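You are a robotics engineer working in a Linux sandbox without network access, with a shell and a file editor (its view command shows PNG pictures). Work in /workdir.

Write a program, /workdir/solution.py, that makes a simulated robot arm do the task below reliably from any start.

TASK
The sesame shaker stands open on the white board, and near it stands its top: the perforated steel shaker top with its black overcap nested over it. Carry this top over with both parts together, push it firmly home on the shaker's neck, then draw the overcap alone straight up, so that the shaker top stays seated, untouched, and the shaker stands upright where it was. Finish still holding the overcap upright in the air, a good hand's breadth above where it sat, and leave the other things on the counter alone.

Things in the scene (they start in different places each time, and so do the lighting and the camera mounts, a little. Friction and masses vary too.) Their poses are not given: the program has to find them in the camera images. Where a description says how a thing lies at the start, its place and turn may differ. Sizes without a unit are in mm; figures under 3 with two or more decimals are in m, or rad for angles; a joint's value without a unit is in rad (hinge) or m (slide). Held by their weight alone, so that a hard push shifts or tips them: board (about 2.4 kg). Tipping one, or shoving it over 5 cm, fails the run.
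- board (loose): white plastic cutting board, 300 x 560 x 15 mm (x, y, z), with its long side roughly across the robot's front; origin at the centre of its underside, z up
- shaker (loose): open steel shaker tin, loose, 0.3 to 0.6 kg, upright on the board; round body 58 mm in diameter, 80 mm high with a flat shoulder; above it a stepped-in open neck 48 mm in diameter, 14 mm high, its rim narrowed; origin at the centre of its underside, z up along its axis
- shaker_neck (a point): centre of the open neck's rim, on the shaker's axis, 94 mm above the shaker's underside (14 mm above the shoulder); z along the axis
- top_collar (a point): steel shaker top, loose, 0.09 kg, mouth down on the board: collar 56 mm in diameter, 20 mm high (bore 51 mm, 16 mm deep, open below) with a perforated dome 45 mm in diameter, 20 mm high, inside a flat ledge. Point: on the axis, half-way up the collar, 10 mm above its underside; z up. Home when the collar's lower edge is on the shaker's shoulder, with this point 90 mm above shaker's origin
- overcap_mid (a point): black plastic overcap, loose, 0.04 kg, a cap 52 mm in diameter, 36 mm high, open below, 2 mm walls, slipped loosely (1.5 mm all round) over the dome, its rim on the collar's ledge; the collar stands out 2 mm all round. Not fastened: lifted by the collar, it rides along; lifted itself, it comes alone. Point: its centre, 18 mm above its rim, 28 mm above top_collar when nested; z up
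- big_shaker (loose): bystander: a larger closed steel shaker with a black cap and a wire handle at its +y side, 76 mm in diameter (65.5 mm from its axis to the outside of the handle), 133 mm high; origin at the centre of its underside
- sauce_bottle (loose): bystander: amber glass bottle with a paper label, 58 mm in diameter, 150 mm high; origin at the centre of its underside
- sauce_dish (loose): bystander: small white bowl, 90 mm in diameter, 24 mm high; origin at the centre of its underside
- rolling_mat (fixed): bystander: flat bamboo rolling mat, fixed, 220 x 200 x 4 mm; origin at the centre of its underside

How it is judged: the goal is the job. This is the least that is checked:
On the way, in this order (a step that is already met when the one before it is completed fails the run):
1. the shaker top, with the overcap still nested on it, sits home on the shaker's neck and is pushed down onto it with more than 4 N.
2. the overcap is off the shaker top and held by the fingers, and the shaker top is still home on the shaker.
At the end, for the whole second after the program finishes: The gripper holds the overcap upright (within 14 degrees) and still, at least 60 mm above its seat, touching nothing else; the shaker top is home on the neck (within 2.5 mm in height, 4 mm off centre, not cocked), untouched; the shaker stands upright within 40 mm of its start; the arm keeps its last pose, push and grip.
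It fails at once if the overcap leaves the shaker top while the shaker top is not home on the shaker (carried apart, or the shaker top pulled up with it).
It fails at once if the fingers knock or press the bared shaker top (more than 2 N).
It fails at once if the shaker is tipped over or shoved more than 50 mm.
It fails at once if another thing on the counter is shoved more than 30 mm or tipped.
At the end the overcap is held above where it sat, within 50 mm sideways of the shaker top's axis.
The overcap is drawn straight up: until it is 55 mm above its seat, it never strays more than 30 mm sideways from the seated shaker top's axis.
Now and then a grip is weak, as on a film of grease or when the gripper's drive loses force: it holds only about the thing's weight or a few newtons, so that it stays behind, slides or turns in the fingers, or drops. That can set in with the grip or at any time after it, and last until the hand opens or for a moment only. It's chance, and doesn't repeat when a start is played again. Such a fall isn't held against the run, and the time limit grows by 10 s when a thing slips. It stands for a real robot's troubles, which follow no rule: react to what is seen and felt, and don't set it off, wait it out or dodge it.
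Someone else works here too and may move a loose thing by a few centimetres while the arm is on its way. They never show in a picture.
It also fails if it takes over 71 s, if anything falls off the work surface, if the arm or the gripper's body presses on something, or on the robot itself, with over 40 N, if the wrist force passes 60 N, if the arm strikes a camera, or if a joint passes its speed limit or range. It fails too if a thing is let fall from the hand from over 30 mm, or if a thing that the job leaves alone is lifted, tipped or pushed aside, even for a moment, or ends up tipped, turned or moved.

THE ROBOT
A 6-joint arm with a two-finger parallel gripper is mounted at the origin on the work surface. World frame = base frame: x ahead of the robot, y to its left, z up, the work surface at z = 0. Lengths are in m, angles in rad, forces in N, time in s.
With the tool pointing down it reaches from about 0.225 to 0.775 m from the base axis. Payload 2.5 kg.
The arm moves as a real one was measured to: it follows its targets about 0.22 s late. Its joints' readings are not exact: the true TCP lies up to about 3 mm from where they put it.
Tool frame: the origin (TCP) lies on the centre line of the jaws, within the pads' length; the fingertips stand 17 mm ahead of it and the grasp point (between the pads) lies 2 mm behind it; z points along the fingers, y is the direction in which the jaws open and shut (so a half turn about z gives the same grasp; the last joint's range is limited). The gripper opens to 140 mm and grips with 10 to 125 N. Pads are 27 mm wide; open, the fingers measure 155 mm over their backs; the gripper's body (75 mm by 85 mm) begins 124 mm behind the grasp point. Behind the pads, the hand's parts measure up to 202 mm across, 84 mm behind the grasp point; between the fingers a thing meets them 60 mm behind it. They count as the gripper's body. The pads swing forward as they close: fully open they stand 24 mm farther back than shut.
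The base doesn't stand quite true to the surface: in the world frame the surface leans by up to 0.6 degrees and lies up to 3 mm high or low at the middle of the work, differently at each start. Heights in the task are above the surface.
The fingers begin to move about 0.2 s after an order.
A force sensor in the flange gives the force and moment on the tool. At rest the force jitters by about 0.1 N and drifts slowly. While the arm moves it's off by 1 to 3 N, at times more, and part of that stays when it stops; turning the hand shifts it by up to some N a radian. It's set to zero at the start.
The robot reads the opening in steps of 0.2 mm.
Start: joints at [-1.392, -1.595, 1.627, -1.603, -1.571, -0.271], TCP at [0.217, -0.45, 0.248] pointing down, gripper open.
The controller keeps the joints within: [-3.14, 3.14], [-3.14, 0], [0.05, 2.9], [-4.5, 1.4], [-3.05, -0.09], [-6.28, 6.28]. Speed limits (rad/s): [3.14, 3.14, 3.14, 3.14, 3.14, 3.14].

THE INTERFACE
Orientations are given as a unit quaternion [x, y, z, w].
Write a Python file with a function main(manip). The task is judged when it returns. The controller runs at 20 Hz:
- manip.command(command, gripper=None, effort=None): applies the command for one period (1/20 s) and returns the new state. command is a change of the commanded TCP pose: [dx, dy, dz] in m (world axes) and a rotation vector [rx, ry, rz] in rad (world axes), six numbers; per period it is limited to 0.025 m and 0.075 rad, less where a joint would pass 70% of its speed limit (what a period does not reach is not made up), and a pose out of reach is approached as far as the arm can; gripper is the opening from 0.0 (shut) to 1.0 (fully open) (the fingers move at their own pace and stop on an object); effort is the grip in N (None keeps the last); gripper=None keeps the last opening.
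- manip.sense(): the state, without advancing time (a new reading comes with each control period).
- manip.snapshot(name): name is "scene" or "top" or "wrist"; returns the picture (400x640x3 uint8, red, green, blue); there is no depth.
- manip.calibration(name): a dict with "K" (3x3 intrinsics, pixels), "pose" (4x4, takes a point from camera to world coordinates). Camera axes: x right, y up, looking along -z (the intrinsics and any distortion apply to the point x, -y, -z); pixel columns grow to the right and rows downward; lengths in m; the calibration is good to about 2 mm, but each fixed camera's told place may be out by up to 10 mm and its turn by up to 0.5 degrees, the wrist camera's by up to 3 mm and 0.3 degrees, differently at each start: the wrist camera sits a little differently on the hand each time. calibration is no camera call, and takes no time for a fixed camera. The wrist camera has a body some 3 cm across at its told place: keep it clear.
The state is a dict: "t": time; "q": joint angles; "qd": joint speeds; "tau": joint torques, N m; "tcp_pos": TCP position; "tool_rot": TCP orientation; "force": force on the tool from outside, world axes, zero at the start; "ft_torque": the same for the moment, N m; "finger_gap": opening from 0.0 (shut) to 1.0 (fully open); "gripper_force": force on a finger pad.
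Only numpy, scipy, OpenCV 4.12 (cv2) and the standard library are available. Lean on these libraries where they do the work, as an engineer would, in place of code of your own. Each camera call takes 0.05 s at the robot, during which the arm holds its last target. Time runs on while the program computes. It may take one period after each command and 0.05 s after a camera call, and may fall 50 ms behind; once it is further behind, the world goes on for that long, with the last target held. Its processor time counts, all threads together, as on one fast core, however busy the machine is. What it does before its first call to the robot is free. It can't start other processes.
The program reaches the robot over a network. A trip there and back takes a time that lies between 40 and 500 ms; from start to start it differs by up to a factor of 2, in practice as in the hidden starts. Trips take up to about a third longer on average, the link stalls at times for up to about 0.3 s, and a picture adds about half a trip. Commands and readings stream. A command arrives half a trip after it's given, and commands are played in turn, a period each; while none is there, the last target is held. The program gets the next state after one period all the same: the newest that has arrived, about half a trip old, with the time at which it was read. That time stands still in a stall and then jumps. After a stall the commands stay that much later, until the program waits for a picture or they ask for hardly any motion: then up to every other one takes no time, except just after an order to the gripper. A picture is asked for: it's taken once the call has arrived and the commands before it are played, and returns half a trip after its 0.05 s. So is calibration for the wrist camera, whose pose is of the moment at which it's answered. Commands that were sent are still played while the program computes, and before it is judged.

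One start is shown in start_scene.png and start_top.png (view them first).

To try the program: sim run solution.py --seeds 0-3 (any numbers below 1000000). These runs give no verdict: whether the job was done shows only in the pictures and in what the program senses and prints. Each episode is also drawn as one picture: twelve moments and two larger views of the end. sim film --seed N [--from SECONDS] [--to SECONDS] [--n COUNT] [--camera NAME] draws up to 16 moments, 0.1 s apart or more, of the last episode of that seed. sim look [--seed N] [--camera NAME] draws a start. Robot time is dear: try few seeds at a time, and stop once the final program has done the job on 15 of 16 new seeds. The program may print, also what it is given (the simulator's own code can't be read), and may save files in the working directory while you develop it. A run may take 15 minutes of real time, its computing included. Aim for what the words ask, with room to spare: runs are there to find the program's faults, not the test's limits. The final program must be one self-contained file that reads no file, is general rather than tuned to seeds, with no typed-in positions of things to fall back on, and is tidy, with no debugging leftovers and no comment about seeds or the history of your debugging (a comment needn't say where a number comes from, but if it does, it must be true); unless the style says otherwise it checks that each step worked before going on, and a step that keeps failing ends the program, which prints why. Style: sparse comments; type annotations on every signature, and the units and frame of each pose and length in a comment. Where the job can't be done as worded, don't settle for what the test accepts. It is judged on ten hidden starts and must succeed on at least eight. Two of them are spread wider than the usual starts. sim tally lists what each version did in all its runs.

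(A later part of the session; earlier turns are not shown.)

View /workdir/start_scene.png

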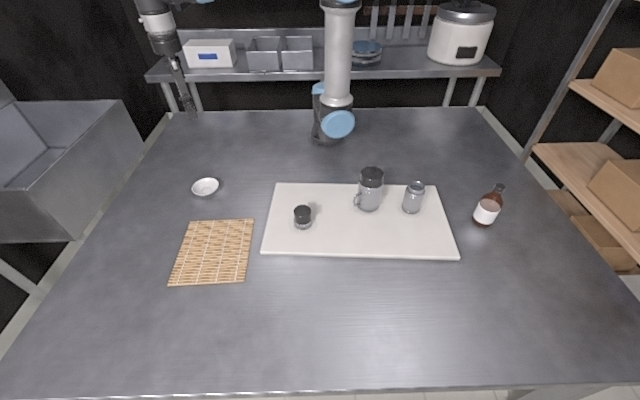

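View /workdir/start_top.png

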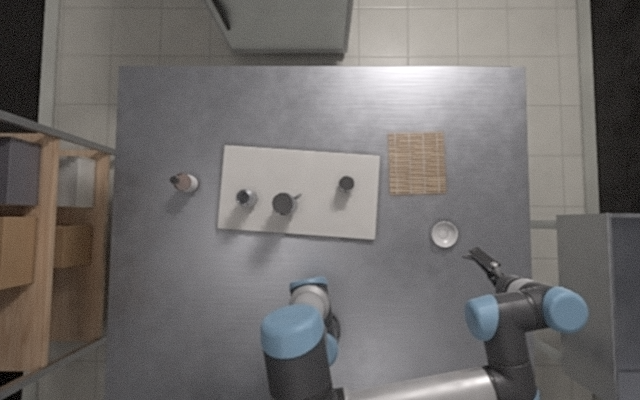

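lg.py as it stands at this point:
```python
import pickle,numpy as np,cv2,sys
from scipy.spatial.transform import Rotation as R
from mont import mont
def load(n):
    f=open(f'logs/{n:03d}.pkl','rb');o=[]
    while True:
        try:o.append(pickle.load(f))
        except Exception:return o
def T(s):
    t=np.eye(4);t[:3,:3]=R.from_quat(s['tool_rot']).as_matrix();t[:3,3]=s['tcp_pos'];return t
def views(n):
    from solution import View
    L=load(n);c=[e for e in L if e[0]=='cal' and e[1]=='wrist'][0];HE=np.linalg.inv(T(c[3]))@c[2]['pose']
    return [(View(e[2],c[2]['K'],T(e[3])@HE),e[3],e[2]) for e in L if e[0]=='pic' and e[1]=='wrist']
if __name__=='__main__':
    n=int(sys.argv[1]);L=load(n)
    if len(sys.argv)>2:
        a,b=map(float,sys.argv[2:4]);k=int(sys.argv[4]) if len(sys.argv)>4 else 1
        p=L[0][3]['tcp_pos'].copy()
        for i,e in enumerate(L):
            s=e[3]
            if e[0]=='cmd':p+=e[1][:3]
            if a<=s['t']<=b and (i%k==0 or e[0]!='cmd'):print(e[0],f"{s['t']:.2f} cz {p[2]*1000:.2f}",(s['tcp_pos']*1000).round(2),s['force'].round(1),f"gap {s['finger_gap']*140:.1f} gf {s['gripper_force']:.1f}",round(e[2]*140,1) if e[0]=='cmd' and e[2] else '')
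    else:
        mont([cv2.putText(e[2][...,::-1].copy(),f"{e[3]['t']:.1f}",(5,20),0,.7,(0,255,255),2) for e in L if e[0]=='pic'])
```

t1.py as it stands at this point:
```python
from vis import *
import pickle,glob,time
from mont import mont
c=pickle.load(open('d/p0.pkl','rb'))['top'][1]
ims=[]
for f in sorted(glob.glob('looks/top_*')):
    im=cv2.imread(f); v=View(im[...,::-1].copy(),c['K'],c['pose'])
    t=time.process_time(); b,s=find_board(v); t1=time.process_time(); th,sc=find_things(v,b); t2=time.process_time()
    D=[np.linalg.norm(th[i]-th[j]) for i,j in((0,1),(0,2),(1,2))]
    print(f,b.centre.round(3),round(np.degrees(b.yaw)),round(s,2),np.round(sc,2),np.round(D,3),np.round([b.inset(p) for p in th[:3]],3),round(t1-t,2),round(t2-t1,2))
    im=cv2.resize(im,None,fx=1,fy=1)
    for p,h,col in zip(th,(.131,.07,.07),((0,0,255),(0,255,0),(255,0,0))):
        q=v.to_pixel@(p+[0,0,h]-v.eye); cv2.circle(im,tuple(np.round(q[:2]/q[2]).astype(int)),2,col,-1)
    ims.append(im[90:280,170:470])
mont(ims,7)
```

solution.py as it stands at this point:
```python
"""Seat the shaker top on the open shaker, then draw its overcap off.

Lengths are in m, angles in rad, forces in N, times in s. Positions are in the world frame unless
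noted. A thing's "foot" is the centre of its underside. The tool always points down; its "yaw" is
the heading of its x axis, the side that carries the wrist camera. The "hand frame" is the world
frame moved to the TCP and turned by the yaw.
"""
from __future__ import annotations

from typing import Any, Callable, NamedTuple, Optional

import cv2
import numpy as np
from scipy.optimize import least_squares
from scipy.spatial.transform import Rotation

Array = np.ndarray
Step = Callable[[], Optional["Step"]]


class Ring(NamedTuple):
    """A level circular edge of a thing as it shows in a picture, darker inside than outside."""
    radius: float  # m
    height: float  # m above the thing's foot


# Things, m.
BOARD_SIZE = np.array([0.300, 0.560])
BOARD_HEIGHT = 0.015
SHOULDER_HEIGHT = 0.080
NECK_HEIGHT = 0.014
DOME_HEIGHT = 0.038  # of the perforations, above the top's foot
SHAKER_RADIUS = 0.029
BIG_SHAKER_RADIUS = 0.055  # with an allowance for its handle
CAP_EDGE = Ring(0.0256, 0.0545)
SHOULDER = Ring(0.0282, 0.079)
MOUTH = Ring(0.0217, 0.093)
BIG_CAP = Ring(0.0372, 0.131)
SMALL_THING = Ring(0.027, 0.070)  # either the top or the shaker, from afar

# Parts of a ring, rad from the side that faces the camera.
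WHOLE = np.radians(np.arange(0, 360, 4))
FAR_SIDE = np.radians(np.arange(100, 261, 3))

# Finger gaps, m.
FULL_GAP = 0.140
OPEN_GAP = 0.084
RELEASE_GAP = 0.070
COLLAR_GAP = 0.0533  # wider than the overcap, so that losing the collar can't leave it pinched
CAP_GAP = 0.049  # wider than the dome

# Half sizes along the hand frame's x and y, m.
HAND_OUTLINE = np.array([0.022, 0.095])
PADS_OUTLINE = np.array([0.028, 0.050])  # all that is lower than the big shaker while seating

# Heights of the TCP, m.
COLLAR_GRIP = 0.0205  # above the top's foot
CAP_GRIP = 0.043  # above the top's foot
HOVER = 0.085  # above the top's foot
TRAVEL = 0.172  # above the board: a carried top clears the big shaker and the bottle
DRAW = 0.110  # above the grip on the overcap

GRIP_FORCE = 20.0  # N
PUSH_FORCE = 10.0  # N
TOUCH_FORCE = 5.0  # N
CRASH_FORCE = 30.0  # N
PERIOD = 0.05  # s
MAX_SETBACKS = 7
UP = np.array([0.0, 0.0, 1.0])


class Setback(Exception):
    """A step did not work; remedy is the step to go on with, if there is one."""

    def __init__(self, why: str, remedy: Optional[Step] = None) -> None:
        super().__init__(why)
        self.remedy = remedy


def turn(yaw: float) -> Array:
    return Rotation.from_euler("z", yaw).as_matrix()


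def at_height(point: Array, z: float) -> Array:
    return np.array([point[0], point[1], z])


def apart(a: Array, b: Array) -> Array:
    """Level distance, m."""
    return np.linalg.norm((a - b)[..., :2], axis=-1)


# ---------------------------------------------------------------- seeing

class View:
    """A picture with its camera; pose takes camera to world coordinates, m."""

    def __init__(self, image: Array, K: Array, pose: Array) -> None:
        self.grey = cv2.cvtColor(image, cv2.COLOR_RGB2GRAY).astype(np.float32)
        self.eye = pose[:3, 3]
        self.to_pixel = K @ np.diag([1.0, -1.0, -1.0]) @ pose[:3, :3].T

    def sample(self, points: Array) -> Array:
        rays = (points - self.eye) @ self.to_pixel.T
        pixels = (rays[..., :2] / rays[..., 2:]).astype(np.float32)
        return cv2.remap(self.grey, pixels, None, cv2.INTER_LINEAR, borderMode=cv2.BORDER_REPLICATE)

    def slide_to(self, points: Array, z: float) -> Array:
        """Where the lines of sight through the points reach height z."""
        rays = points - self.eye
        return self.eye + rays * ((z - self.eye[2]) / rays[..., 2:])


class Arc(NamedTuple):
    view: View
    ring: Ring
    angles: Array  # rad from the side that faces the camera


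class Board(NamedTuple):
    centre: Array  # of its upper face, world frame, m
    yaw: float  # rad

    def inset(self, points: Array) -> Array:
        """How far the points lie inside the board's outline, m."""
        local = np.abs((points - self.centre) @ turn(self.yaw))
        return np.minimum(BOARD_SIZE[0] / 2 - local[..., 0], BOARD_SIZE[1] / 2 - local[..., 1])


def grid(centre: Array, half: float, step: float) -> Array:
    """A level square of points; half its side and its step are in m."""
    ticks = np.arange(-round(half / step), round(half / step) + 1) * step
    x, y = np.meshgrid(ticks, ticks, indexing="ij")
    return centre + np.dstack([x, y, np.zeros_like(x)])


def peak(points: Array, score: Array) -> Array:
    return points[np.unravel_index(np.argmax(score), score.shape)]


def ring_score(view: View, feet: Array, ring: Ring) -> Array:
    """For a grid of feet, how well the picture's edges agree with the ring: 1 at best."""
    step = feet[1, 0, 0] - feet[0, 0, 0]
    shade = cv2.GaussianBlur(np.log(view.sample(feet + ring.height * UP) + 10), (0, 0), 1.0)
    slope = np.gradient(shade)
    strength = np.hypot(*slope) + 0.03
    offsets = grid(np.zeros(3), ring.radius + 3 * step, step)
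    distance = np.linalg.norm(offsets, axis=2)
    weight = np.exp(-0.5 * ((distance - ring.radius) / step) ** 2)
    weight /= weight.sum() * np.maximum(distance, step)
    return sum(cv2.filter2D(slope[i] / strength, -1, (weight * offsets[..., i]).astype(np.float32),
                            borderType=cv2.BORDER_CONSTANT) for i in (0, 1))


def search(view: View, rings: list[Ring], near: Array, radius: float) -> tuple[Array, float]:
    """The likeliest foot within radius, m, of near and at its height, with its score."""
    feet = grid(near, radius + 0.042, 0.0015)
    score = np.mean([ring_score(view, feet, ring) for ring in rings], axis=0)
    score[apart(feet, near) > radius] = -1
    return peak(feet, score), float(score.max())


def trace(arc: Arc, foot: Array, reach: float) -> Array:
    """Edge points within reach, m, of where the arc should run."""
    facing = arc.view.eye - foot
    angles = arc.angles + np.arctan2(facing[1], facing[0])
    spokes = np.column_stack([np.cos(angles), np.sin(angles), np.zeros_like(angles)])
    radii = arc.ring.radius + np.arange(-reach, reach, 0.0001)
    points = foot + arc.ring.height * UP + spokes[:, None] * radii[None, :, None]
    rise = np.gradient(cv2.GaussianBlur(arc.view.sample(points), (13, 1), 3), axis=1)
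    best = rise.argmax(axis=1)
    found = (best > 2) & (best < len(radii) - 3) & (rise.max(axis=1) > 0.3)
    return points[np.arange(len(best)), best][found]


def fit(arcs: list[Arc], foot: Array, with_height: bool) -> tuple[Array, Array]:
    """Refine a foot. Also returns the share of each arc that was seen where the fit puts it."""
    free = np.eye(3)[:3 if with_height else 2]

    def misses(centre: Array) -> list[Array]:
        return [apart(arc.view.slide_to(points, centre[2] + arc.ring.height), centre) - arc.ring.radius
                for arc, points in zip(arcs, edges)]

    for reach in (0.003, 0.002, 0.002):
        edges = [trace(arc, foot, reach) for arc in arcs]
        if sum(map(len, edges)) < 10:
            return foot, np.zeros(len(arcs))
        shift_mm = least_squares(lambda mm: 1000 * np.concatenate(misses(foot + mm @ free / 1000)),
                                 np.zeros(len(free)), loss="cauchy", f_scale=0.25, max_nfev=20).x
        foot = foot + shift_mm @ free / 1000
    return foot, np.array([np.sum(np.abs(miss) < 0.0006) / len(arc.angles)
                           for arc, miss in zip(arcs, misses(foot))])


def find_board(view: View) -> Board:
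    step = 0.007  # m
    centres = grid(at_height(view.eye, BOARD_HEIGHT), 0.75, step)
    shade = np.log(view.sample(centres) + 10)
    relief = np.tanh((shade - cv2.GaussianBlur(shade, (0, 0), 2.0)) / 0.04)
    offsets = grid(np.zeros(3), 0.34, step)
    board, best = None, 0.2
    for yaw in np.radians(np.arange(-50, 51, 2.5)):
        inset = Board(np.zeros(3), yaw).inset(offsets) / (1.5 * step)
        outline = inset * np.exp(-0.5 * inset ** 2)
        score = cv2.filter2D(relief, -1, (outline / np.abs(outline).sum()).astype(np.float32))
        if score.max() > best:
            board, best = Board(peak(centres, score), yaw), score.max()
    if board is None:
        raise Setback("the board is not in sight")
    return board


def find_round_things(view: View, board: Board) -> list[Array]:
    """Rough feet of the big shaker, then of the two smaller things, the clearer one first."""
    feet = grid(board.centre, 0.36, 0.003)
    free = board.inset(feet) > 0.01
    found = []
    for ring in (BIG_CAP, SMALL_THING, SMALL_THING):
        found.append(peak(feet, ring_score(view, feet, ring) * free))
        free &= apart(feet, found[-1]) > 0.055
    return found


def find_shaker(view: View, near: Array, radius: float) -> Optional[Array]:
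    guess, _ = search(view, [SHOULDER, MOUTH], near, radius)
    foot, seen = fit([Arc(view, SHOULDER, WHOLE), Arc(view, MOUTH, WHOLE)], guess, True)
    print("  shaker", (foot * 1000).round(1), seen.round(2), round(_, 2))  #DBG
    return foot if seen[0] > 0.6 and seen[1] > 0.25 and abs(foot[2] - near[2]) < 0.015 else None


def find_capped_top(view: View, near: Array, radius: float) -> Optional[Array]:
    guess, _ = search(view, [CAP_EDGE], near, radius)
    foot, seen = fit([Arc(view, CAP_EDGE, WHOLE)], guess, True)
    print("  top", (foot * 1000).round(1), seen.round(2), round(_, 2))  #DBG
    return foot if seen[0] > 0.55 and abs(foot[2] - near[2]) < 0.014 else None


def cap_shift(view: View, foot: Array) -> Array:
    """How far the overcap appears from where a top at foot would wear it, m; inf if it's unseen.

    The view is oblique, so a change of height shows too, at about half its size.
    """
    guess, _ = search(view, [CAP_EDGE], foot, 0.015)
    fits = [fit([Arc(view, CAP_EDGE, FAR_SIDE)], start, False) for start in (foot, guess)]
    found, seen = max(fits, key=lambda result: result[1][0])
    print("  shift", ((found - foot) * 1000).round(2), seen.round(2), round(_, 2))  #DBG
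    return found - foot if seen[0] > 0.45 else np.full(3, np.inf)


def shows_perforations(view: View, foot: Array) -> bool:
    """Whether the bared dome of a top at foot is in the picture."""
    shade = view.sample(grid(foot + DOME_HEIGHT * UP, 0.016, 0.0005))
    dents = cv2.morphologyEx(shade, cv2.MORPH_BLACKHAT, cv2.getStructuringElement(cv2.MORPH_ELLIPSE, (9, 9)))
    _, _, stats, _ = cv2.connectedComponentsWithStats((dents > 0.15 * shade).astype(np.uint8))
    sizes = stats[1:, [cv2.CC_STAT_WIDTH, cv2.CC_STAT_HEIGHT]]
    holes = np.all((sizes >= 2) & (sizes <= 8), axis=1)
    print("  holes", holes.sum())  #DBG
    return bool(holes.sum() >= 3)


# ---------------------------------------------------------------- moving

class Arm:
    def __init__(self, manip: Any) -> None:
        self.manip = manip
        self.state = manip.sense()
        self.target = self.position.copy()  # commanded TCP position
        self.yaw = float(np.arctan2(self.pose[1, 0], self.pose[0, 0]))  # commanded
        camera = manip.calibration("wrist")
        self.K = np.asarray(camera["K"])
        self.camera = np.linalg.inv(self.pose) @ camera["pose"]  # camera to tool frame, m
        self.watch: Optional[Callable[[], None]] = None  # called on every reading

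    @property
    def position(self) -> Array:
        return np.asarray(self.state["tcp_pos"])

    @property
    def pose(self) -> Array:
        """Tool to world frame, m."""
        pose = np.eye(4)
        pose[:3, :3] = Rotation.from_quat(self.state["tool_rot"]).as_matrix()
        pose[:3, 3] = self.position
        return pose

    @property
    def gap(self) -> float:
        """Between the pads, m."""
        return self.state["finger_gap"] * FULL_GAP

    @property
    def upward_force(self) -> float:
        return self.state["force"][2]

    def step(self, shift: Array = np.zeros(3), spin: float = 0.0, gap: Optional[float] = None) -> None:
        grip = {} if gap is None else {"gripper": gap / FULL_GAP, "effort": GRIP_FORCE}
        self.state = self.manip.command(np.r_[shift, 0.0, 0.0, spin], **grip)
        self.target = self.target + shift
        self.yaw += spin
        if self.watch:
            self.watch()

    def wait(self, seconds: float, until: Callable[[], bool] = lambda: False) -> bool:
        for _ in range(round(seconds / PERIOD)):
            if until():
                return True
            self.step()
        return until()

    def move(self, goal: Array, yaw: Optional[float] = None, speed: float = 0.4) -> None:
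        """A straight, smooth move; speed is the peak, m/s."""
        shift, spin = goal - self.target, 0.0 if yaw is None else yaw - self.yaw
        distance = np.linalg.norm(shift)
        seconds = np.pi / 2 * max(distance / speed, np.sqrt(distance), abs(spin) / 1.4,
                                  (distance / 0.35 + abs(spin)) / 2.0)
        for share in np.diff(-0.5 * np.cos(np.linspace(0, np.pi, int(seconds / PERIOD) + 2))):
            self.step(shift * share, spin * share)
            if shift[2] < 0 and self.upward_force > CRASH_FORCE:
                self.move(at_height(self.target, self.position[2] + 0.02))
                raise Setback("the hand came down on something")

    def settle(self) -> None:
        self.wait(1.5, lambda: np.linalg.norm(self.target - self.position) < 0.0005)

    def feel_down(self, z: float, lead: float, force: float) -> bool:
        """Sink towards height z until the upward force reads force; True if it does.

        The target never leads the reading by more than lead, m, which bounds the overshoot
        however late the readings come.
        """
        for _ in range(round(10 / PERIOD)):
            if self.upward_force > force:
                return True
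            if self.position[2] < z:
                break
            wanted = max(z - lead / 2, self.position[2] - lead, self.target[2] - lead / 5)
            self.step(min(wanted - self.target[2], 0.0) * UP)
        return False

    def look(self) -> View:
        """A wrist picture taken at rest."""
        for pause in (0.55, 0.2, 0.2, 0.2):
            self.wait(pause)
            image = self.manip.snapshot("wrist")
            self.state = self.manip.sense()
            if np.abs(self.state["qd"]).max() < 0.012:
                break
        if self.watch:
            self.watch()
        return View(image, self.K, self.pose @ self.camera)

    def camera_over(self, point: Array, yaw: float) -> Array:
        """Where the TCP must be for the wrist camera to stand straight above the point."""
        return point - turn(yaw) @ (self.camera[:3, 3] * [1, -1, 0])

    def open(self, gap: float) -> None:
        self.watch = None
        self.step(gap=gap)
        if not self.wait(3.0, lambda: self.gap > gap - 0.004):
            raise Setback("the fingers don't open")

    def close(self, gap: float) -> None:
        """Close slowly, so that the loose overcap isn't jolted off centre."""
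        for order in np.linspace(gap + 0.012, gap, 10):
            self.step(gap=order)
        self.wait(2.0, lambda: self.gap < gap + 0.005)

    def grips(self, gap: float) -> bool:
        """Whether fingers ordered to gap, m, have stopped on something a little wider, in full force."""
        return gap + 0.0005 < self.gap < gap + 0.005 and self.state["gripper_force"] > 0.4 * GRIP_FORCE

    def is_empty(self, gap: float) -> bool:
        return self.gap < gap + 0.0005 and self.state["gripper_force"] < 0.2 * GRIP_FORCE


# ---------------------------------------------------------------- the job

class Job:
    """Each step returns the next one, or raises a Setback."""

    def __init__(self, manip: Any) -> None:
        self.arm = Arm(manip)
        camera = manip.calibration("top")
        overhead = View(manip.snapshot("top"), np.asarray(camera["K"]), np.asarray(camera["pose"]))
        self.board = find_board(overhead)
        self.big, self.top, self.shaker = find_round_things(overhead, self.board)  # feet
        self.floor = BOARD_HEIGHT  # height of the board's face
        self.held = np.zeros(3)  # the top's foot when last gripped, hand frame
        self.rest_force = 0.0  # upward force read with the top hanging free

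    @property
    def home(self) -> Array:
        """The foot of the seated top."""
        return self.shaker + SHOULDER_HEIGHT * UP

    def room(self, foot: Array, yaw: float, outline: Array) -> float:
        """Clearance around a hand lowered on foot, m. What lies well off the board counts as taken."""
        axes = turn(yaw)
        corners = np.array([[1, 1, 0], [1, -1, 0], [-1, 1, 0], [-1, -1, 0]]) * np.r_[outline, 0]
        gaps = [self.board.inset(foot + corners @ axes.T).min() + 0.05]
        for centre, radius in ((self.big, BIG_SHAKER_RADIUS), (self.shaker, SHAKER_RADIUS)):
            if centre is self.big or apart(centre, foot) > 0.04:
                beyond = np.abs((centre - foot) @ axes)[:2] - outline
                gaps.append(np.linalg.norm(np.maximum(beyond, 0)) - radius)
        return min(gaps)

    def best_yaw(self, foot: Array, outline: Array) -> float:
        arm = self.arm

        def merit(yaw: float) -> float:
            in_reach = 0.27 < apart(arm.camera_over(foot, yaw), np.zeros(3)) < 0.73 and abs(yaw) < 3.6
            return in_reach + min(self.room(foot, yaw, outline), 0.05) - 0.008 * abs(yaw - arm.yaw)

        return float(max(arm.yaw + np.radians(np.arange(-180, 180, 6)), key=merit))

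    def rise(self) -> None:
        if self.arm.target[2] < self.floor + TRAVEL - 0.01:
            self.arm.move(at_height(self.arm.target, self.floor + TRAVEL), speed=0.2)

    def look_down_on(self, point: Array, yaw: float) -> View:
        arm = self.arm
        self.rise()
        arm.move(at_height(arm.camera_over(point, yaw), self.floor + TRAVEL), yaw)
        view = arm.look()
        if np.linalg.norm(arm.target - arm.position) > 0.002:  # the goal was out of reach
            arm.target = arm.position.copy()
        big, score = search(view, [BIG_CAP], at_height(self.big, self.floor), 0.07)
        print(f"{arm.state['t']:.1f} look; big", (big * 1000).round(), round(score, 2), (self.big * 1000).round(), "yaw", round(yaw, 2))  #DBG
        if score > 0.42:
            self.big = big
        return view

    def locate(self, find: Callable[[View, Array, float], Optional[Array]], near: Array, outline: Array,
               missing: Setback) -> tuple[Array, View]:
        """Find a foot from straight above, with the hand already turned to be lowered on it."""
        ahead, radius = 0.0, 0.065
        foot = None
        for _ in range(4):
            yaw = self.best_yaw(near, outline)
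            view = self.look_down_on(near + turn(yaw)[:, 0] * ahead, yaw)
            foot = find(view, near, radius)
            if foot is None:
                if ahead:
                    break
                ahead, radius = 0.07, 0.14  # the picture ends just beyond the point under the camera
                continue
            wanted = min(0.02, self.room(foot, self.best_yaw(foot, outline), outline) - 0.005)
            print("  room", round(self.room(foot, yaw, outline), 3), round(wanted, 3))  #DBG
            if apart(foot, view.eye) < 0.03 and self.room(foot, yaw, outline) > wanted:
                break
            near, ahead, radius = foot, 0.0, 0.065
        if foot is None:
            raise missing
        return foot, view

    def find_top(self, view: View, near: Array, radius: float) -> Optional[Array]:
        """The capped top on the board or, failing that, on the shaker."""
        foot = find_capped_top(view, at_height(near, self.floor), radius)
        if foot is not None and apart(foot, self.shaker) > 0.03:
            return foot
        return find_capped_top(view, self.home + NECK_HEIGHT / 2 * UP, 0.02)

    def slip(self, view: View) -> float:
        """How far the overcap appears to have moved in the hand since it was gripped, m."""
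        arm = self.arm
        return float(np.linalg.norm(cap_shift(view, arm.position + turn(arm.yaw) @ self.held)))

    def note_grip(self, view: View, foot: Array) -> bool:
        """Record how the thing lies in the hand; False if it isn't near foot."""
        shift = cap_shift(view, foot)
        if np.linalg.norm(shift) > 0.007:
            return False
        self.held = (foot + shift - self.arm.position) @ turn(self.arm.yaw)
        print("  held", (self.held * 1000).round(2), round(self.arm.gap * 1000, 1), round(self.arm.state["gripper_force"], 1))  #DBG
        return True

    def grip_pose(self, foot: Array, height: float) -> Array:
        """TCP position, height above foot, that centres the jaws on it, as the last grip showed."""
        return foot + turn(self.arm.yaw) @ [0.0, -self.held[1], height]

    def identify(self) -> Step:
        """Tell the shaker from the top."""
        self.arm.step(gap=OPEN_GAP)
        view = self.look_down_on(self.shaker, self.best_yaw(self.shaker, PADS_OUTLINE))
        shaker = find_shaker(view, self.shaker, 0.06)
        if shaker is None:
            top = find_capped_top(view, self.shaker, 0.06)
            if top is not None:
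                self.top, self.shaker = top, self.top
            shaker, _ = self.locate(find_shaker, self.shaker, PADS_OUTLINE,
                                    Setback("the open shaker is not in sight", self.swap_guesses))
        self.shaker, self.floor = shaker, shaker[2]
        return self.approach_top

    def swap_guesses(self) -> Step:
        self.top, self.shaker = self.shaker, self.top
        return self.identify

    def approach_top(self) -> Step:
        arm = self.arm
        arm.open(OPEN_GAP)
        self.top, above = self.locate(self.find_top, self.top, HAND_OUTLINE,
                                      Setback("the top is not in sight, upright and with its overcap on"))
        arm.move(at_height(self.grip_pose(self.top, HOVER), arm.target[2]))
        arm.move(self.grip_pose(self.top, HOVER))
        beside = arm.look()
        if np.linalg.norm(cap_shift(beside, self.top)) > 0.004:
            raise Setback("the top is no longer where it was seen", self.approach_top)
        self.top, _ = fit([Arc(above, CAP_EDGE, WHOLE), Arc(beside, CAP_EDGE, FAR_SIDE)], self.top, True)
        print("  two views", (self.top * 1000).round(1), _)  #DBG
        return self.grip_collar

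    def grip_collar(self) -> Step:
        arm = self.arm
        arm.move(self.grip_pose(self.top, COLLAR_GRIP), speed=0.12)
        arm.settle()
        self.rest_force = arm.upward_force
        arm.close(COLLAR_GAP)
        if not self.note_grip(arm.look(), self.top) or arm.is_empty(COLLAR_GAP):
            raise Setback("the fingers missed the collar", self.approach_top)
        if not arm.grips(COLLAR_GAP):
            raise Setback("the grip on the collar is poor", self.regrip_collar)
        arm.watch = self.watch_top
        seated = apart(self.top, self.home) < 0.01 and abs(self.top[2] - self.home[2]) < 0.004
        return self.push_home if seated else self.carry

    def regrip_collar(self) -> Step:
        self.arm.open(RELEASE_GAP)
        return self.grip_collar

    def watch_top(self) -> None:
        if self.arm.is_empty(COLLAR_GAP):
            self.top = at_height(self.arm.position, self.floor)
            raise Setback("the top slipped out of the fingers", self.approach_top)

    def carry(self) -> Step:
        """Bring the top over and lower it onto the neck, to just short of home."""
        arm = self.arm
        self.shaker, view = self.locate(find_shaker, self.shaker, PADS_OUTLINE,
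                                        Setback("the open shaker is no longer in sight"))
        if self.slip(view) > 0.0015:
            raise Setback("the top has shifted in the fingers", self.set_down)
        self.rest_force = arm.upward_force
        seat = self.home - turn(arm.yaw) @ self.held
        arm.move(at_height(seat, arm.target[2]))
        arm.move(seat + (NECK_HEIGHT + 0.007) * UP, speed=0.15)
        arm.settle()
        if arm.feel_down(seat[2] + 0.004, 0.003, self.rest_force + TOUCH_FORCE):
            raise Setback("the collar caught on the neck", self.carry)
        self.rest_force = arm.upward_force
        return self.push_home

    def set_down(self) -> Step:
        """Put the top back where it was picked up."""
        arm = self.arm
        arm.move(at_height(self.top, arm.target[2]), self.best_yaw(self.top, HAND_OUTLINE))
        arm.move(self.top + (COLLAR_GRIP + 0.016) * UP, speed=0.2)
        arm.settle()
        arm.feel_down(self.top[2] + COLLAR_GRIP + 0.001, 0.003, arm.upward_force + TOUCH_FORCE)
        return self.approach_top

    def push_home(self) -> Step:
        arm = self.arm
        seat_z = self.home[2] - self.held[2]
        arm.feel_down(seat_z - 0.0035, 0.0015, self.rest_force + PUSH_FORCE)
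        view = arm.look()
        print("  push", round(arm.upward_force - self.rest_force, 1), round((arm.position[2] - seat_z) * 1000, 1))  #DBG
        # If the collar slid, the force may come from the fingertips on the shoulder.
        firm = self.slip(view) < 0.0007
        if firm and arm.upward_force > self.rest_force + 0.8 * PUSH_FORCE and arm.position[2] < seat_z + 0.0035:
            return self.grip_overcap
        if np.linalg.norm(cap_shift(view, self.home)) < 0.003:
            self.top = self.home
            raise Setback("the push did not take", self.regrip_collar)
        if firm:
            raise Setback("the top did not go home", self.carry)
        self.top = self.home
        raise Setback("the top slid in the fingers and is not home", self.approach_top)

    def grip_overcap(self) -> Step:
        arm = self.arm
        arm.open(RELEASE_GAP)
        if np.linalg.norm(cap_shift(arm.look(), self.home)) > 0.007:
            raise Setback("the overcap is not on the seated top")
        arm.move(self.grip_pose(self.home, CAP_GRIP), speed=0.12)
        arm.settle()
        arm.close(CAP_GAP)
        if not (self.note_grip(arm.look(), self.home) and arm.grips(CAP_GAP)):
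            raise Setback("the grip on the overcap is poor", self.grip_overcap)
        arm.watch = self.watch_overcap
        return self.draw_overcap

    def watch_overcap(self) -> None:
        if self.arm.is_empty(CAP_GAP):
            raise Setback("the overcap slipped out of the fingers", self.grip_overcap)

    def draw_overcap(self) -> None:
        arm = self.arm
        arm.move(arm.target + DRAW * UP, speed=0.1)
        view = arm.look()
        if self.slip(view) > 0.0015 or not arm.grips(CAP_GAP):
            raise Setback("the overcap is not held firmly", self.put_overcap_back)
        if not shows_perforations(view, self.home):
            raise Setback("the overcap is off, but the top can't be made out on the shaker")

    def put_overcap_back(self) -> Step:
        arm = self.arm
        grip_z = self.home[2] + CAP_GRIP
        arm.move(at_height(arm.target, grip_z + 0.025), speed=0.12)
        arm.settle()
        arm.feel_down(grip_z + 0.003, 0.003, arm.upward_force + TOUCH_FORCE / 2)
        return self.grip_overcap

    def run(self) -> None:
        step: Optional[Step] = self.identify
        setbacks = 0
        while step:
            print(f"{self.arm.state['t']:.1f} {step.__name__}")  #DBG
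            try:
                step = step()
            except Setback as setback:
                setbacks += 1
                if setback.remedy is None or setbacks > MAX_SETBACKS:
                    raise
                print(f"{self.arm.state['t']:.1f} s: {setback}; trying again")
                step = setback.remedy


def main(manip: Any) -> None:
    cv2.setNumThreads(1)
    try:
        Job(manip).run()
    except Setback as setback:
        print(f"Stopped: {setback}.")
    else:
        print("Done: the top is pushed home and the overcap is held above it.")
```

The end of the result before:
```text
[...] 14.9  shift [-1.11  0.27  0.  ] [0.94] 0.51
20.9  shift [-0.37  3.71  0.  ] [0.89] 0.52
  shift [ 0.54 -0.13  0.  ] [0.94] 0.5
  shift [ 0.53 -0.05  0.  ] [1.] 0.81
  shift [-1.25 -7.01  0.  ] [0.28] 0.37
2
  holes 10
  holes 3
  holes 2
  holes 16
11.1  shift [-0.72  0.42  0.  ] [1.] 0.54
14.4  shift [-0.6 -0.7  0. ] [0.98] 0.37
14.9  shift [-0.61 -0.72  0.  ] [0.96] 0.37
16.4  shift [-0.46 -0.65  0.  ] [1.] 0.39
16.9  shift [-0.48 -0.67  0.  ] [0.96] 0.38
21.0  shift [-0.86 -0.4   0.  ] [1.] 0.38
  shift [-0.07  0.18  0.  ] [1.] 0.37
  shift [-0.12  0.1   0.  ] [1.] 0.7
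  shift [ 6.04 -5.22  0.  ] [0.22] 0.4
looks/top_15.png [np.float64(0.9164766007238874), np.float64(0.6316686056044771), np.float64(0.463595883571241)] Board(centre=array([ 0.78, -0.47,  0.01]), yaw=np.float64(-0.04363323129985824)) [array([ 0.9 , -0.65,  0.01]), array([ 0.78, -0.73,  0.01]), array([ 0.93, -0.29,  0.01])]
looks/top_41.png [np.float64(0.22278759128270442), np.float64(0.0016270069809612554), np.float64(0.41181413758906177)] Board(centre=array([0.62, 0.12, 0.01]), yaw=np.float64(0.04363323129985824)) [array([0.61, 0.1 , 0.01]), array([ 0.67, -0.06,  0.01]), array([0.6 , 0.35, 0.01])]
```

```bash
cd /workdir; for s in $(seq 46 99); do f=$(sim look --seed $s --camera top | awk '{print $2}'); mv $f looks/top_$s.png; done
python3 - <<'E'
s=open('solution.py').read()
a=s.index('def find_board');b=s.index('def find_round_things')
s=s[:a]+'''def find_board(view: View) -> Board:
    """The board-sized outline within reach that is bright and plain inside."""
    step = 0.007  # m
    centres = grid(at_height(view.eye, BOARD_HEIGHT), 0.75, step)
    shade = np.log(view.sample(centres) + 10)
    relief = np.tanh((shade - cv2.GaussianBlur(shade, (0, 0), 2.0)) / 0.04)
    in_reach = apart(centres, np.zeros(3)) < REACH[1] + 0.05
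    offsets = grid(np.zeros(3), 0.34, step)
    board, best = None, 0.2
    for yaw in np.radians(np.arange(-50, 51, 2.0)):
        inset = Board(np.zeros(3), yaw).inset(offsets) / (1.5 * step)
        outline = inset * np.exp(-0.5 * inset ** 2)
        score = cv2.filter2D(relief, -1, (outline / np.abs(outline).sum()).astype(np.float32)) * in_reach
        if score.max() > best:
            board, best = Board(peak(centres, score), yaw), score.max()
    if board is None:
        raise Setback("the board is not in sight")
    return board


'''+s[b:]
s=s.replace("GRIP_FORCE = 20.0  # N","REACH = (0.27, 0.73)  # m from the base axis, with room to spare\nGRIP_FORCE = 20.0  # N")
s=s.replace("in_reach = 0.27 < apart(arm.camera_over(foot, yaw), np.zeros(3)) < 0.73 and","in_reach = REACH[0] < apart(arm.camera_over(foot, yaw), np.zeros(3)) < REACH[1] and")
s=s.replace("(dents > 0.15 * shade)","(dents > 22)").replace("self.slip(view) < 0.0007","self.slip(view) < 0.0011")
open('solution.py','w').write(s)
E
cat > t7.py <<'E'
from lg import *
from solution import *
import glob
c=pickle.load(open('d/p0.pkl','rb'))['top'][1]
def scores(view,var):
    step = 0.007
    centres = grid(at_height(view.eye, BOARD_HEIGHT), 0.75, step)
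    shade = np.log(view.sample(centres) + 10)
    relief = np.tanh((shade - cv2.GaussianBlur(shade, (0, 0), 2.0)) / 0.04)
    offsets = grid(np.zeros(3), 0.34, step); S=[]
    for yaw in np.radians(np.arange(-50, 51, 2.0)):
        inset = Board(np.zeros(3), yaw).inset(offsets) / (1.5 * step)
        outline = inset * np.exp(-0.5 * inset ** 2)
        S.append(cv2.filter2D(relief, -1, (outline / np.abs(outline).sum()).astype(np.float32)))
    S=np.max(S,0)*(apart(centres,np.zeros(3))<.78); p=peak(centres,S)
    return S.max(),(S*(apart(centres,p)>.12)).max()
ims=[];o=[]
for f in sorted(glob.glob('looks/top_*')):
    im=cv2.imread(f); v=View(im[...,::-1].copy(),c['K'],c['pose']); b=find_board(v); th=find_round_things(v,b)
    o.append((*np.round(scores(v,0),2).tolist(),f[-6:-4]))
    for p,h,col in zip(th,(.131,.07,.07),((0,0,255),(0,255,0),(255,0,0))):
        q=v.to_pixel@(p+[0,0,h]-v.eye); cv2.circle(im,tuple(np.round(q[:2]/q[2]).astype(int)),2,col,-1)
    cv2.putText(im,f[-6:-4],(185,110),0,.5,(0,255,255))
    if int(f[-6:-4]) in (15,41) or int(f[-6:-4])>45: ims.append(im[95:275,180:450])
print(sorted(o)[:15]);mont(ims,8)
for n,sh in((0,(.5879,-.1943,.0147)),(1,(.5879,-.1943,.0147)),(3,(.5181,.0811,.0163)),(2,(.7005,.1476,.017))):
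    V=views(n); print(n)
    for k in (-1,-2,-3,0): shows_perforations(V[k][0],np.array(sh)+[0,0,.08])
E
python3 t7.py
```

View /workdir/m.png

```text
[(0.2800000011920929, 0.2800000011920929, '74'), (0.3100000023841858, 0.2199999988079071, '15'), (0.3199999928474426, 0.27000001072883606, '75'), (0.3499999940395355, 0.20999999344348907, '39'), (0.3700000047683716, 0.2800000011920929, '25'), (0.3700000047683716, 0.2800000011920929, '71'), (0.3799999952316284, 0.25, '77'), (0.38999998569488525, 0.23999999463558197, '41'), (0.38999998569488525, 0.3199999928474426, '67'), (0.4099999964237213, 0.28999999165534973, '31'), (0.4300000071525574, 0.3199999928474426, '22'), (0.4399999976158142, 0.3100000023841858, '83'), (0.44999998807907104, 0.27000001072883606, '23'), (0.44999998807907104, 0.3199999928474426, '16'), (0.46000000834465027, 0.2800000011920929, '11')]
0
  holes 7
  holes 0
  holes 0
  holes 1
1
  holes 7
  holes 0
  holes 0
  holes 1
3
  holes 10
  holes 0
  holes 0
  holes 1
2
  holes 10
  holes 0
  holes 0
  holes 2
```

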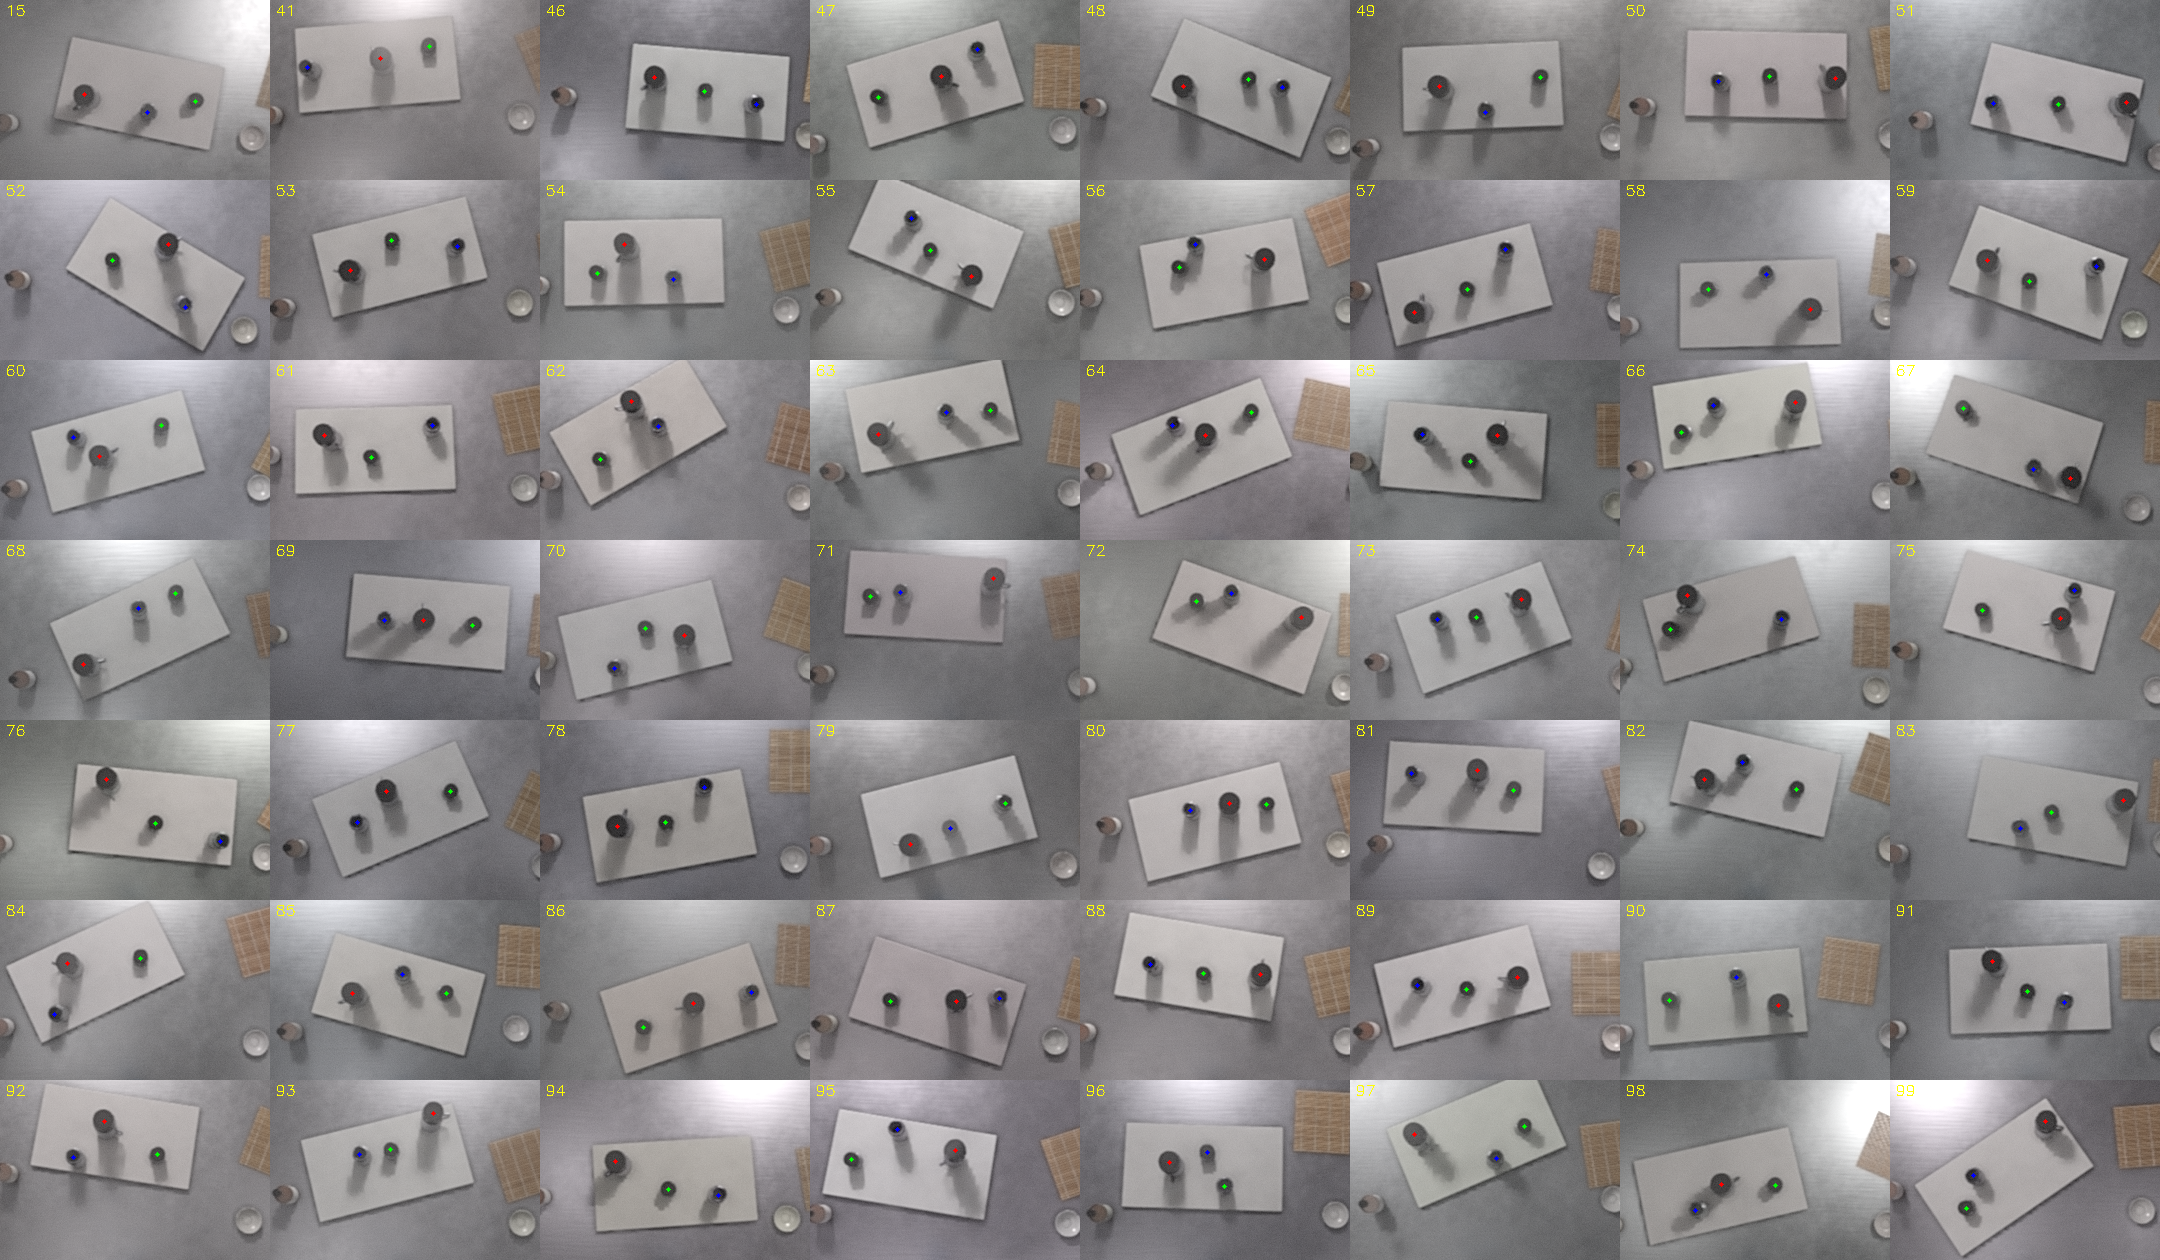

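```bash
cd /workdir; cat > t8.py <<'E'
from lg import *
from solution import *
import glob,time
cv2.setNumThreads(1)
c=pickle.load(open('d/p0.pkl','rb'))['top'][1]
def scores(view):
    step=0.005; best=[];Cs=[]
    g0=grid(np.zeros(3),0.65,step); ahead=np.array([0.5,0,BOARD_HEIGHT])
    rows,cols=np.round(BOARD_SIZE/step).astype(int)
    for yaw in np.radians(np.arange(-50,51,1.5)):
        centres=ahead+g0@turn(yaw).T
        shade=cv2.GaussianBlur(np.log(view.sample(centres)+10),(0,0),0.8)
        sx,sy=(np.tanh(np.abs(s)/0.02) for s in np.gradient(shade))
        long=cv2.blur(sx-sy,(cols,3)); short=cv2.blur(sy-sx,(3,rows))
        sides=np.array([np.roll(long,k*rows//2,0) for k in (-1,1)]+[np.roll(short,k*cols//2,1) for k in (-1,1)])
        sc=(sides.mean(0)+sides.min(0))/2*(apart(centres,np.zeros(3))<.78)
        best.append(sc);Cs.append(centres)
    S=np.array(best);C=np.array(Cs);p=peak(C,S)
    return S.max(),(S*(apart(C,p)>.12)).max(),p
o=[]
for f in sorted(glob.glob('looks/top_*')):
    v=View(cv2.imread(f)[...,::-1].copy(),c['K'],c['pose']); b=find_board(v)
    t=time.process_time();a,s,p=scores(v);o.append((round(float(a-s),2),round(float(a),2),f[-6:-4],round(float(apart(p,b.centre)),3),round(time.process_time()-t,2)))
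print(*sorted(o)[:12],sep='\n');print(max(x[3] for x in o))
E
python3 t8.py
```

```text
(0.25, 0.46, '12', 0.005, 2.65)
(0.27, 0.53, '20', 0.006, 1.16)
(0.28, 0.47, '71', 0.007, 2.99)
(0.29, 0.51, '50', 0.005, 6.71)
(0.3, 0.45, '25', 0.01, 1.19)
(0.31, 0.57, '46', 0.004, 2.5)
(0.32, 0.49, '74', 0.007, 3.1)
(0.33, 0.48, '83', 0.004, 2.81)
(0.33, 0.54, '13', 0.005, 1.29)
(0.33, 0.55, '36', 0.001, 2.47)
(0.34, 0.52, '33', 0.004, 2.64)
(0.34, 0.52, '92', 0.002, 6.66)
0.015
```

```bash
cd /workdir; python3 - <<'E'
s=open('solution.py').read()
a=s.index('def find_board');b=s.index('def find_round_things')
s=s[:a]+'''def find_board(view: View) -> Board:
    """The board-sized rectangle within reach that has an edge along all four sides."""
    step = 0.006  # m
    middle = np.array([np.mean(REACH), 0.0, BOARD_HEIGHT])
    offsets = grid(np.zeros(3), 0.63, step)
    ground = cv2.GaussianBlur(np.log(view.sample(middle + offsets) + 10), (0, 0), 0.7)
    rows, columns = np.round(BOARD_SIZE / step).astype(int)
    near_middle = apart(offsets, np.zeros(3)) < 0.33
    board, best = None, 0.2
    for degrees in np.arange(-50.0, 51.0, 2.0):
        straighten = cv2.getRotationMatrix2D((len(ground) // 2, len(ground) // 2), -degrees, 1.0)
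        shade = cv2.warpAffine(ground, straighten, ground.shape, borderMode=cv2.BORDER_REPLICATE)
        across, along = (np.tanh(np.abs(slope) / 0.02) for slope in np.gradient(shade))
        long_edge, short_edge = cv2.blur(across - along, (columns, 3)), cv2.blur(along - across, (3, rows))
        sides = ([np.roll(long_edge, sign * (rows // 2), axis=0) for sign in (-1, 1)]
                 + [np.roll(short_edge, sign * (columns // 2), axis=1) for sign in (-1, 1)])
        score = (np.mean(sides, axis=0) + np.min(sides, axis=0)) / 2 * near_middle
        if score.max() > best:
            yaw = np.radians(degrees)
            board, best = Board(middle + turn(yaw) @ peak(offsets, score), yaw), score.max()
    if board is None:
        raise Setback("the board is not in sight")
    print("  board", board, best)  #DBG
    return board


'''+s[b:]
import shutil; shutil.copy('solution.py','old.py')
open('solution.py','w').write(s)
E
cat > t9.py <<'E'
from lg import *
from solution import *
import old,glob,time,io,contextlib
cv2.setNumThreads(1)
c=pickle.load(open('d/p0.pkl','rb'))['top'][1];o=[]
for f in sorted(glob.glob('looks/top_*')):
    v=View(cv2.imread(f)[...,::-1].copy(),c['K'],c['pose']); b=old.find_board(v)
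    io_=io.StringIO()
    with contextlib.redirect_stdout(io_): t=time.thread_time();b2=find_board(v);t=time.thread_time()-t
    o.append((apart(b.centre,b2.centre),abs(b.yaw-b2.yaw),t,float(io_.getvalue().split()[-1]),max(apart(p,q) for p,q in zip(find_round_things(v,b),find_round_things(v,b2))),apart(b.centre,np.array([.5,0,0]))))
print(np.max(o,0),np.min(o,0),np.sort(np.array(o)[:,4])[-5:])
E
python3 t9.py; cat solution.py wrap.txt > dev.py; sim run dev.py --seeds 4-7
```

```text
[0.01335064 0.03490659 0.13432115 0.69069624 0.29217128 0.19083815] [7.93670620e-05 0.00000000e+00 7.50959200e-02 3.60245400e-01
 7.93670620e-05 6.84534362e-03] [0.00343621 0.00358745 0.0037528  0.00389672 0.29217128]
seed 4: ran (27.36 s, 0.23 s of it while the program computed)
  peaks (forces smoothed over 0.04 s; joint_speed as a share of its limit): {'wrist_N': 18.89, 'joint_speed': 0.41}
  printed:
    log 7
      board Board(centre=array([ 0.5948, -0.0026,  0.015 ]), yaw=np.float64(-0.3490658503988659)) 0.5299893
    0.0 identify
    4.4 look; big [634.  90.  15.] 0.09 [586.  60.  15.] yaw -1.96
      shaker [649.6 179.   23.8] [0.24 0.93] 0.63
      top [652.  179.8  12.1] [0.93] 0.8
    6.3 look; big [590.  51.  15.] 0.35 [586.  60.  15.] yaw -1.96
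      shaker [521.8 -91.1  15.6] [0.9  0.62] 0.62
      room 0.082 0.02
    6.3 approach_top
    8.2 look; big [568. 101.  16.] 0.15 [586.  60.  15.] yaw -1.64
      top [652.4 179.4  12.3] [0.97] 0.81
      room 0.047 0.02
      shift [-0.18  1.07  0.  ] [1.] 0.8
      two views [652.1 179.5  14.2] [0.9333 1.    ]
    9.9 grip_collar
      shift [-0.44  0.45  0.  ] [0.94] 0.55
      held [ -0.4   -0.59 -20.71] 54.7 20.1
    12.5 carry
    15.3 look; big [560.  23.  16.] 0.41 [586.  60.  15.] yaw -1.64
      shaker [522.3 -91.5  15.9] [0.96 0.6 ] 0.6
      room 0.073 0.02
      shift [-0.33 -0.03  0.  ] [0.89] 0.42
    18.9 push_home
      push 19.7 -0.8
      shift [-0.06  0.19  0.  ] [0.93] 0.53
    20.5 grip_overcap
      shift [ 0.52 -0.46  0.  ] [1.] 0.81
      shift [-0.51 -0.37  0.  ] [0.87] 0.59
      held [  0.37  -1.17 -43.19] 51.5 19.7
    23.6 draw_overcap
      shift [-0.29 -1.3   0.  ] [0.87] 0.58
      holes 5
    Done: the top is pushed home and the overcap is held above it.
seed 5: ran (24.52 s, 0.17 s of it while the program computed)
  peaks (forces smoothed over 0.04 s; joint_speed as a share of its limit): {'wrist_N': 16.24, 'joint_speed': 0.28}
  printed:
    log 4
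      board Board(centre=array([ 0.5014, -0.0663,  0.015 ]), yaw=np.float64(-0.06981317007977318)) 0.5419687
    0.0 identify
    3.3 look; big [524. 120.  15.] 0.44 [519. 135.  15.] yaw -1.12
      shaker [568.1 -91.2  12.4] [1.   0.42] 0.68
    3.3 approach_top
    4.9 look; big [530.  55.  12.] 0.24 [524. 120.  15.] yaw -1.12
      top [ 447.8 -249.3    9.4] [0.94] 0.83
      room 0.066 0.02
      shift [-0.42  1.01  0.  ] [1.] 0.81
      two views [ 447.6 -249.2   11.1] [0.9556 1.    ]
    6.6 grip_collar
      shift [-0.98 -0.45  0.  ] [0.96] 0.47
      held [ -0.2   -1.15 -20.75] 55.0 19.9
    9.2 carry
    12.2 look; big [534. 123.  12.] 0.23 [524. 120.  15.] yaw -1.12
      shaker [568.  -91.2  12.1] [1.   0.44] 0.67
      room 0.074 0.02
      shift [-0.09  0.03  0.  ] [0.98] 0.36
    16.0 push_home
      push 17.6 0.3
      shift [-0.09  0.07  0.  ] [0.96] 0.45
    17.5 grip_overcap
      shift [0.52 0.19 0.  ] [1.] 0.72
      shift [-0.47 -0.48  0.  ] [0.93] 0.53
      held [  0.14  -1.85 -43.19] 51.6 19.8
    20.7 draw_overcap
      shift [-0.06  0.04  0.  ] [0.93] 0.53
      holes 8
    Done: the top is pushed home and the overcap is held above it.
seed 6: ran (24.9 s, 0.19 s of it while the program computed)
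  peaks (forces smoothed over 0.04 s; joint_speed as a share of its limit): {'wrist_N': 18.08, 'joint_speed': 0.34}
  printed:
    log 5
      board Board(centre=array([0.4822, 0.083 , 0.015 ]), yaw=np.float64(0.06981317007977318)) 0.57179826
    0.0 identify
    4.0 look; big [ 502. -165.   15.] 0.09 [488. -97.  15.] yaw -1.12
      shaker [519.5 156.4  19.8] [0.93 0.66] 0.58
    4.0 approach_top
    5.5 look; big [ 499. -163.   20.] 0.09 [488. -97.  15.] yaw -1.12
      top [423.4 286.7  18.4] [1.] 0.81
      room 0.059 0.02
      shift [-0.6   0.42  0.  ] [1.] 0.83
      two views [423.1 286.6  19.5] [0.9333 1.    ]
    7.1 grip_collar
      shift [-0.98 -0.01  0.  ] [0.91] 0.55
      held [ -0.44  -1.06 -20.75] 54.9 19.6
    9.8 carry
    12.2 look; big [ 493. -142.   20.] 0.09 [488. -97.  15.] yaw -1.12
      shaker [519.7 156.1  19.9] [0.92 0.6 ] 0.56
      room 0.101 0.02
      shift [-0.07 -0.1   0.  ] [0.91] 0.53
    15.9 push_home
      push 19.2 -1.3
      shift [-0.06  0.03  0.  ] [0.89] 0.56
    17.7 grip_overcap
      shift [ 0.86 -0.61  0.  ] [1.] 0.83
      shift [-0.35 -1.3   0.  ] [0.87] 0.62
      held [  0.97  -2.03 -43.2 ] 51.5 19.7
    21.1 draw_overcap
      shift [-0.03  0.05  0.  ] [0.85] 0.64
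      holes 7
    Done: the top is pushed home and the overcap is held above it.
seed 7: ran (24.66 s, 0.2 s of it while the program computed)
  peaks (forces smoothed over 0.04 s; joint_speed as a share of its limit): {'wrist_N': 21.5, 'joint_speed': 0.4}
  printed:
    log 6
      board Board(centre=array([0.4901, 0.1137, 0.015 ]), yaw=np.float64(0.13962634015954636)) 0.5614146
    0.0 identify
    4.1 look; big [486. -14.  15.] 0.09 [508. -24.  15.] yaw -1.12
      shaker [418.7 219.6  18.9] [0.96 0.67] 0.65
    4.1 approach_top
    5.4 look; big [483.  28.  19.] 0.18 [508. -24.  15.] yaw -1.33
      top [521.8 118.   16.2] [0.99] 0.83
      room 0.058 0.02
      shift [-0.46  0.96  0.  ] [1.] 0.8
      two views [521.5 118.   18.3] [0.8556 1.    ]
    7.0 grip_collar
      shift [-0.18  0.11  0.  ] [0.96] 0.49
      held [ -0.19  -0.32 -20.75] 54.7 19.7
    9.6 carry
    12.7 look; big [547.  12.  19.] 0.11 [508. -24.  15.] yaw -1.33
      shaker [418.3 219.5  19. ] [0.93 0.58] 0.65
      room 0.091 0.02
      shift [ 0.07 -0.04  0.  ] [0.98] 0.41
    16.2 push_home
      push 22.5 -0.5
      shift [-0.09  0.14  0.  ] [0.96] 0.48
    17.9 grip_overcap
      shift [0.71 0.15 0.  ] [1.] 0.78
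      shift [ 0.07 -0.03  0.  ] [0.94] 0.57
      held [  0.05  -0.38 -43.19] 51.5 19.6
    20.9 draw_overcap
      shift [-0.    0.02  0.  ] [0.94] 0.6
      holes 8
    Done: the top is pushed home and the overcap is held above it.
seed 4 drawn, picture: /workdir/pics/film_10_4.png
seed 5 drawn, picture: /workdir/pics/film_10_5.png
seed 6 drawn, picture: /workdir/pics/film_10_6.png
seed 7 drawn, picture: /workdir/pics/film_10_7.png
4 run
```

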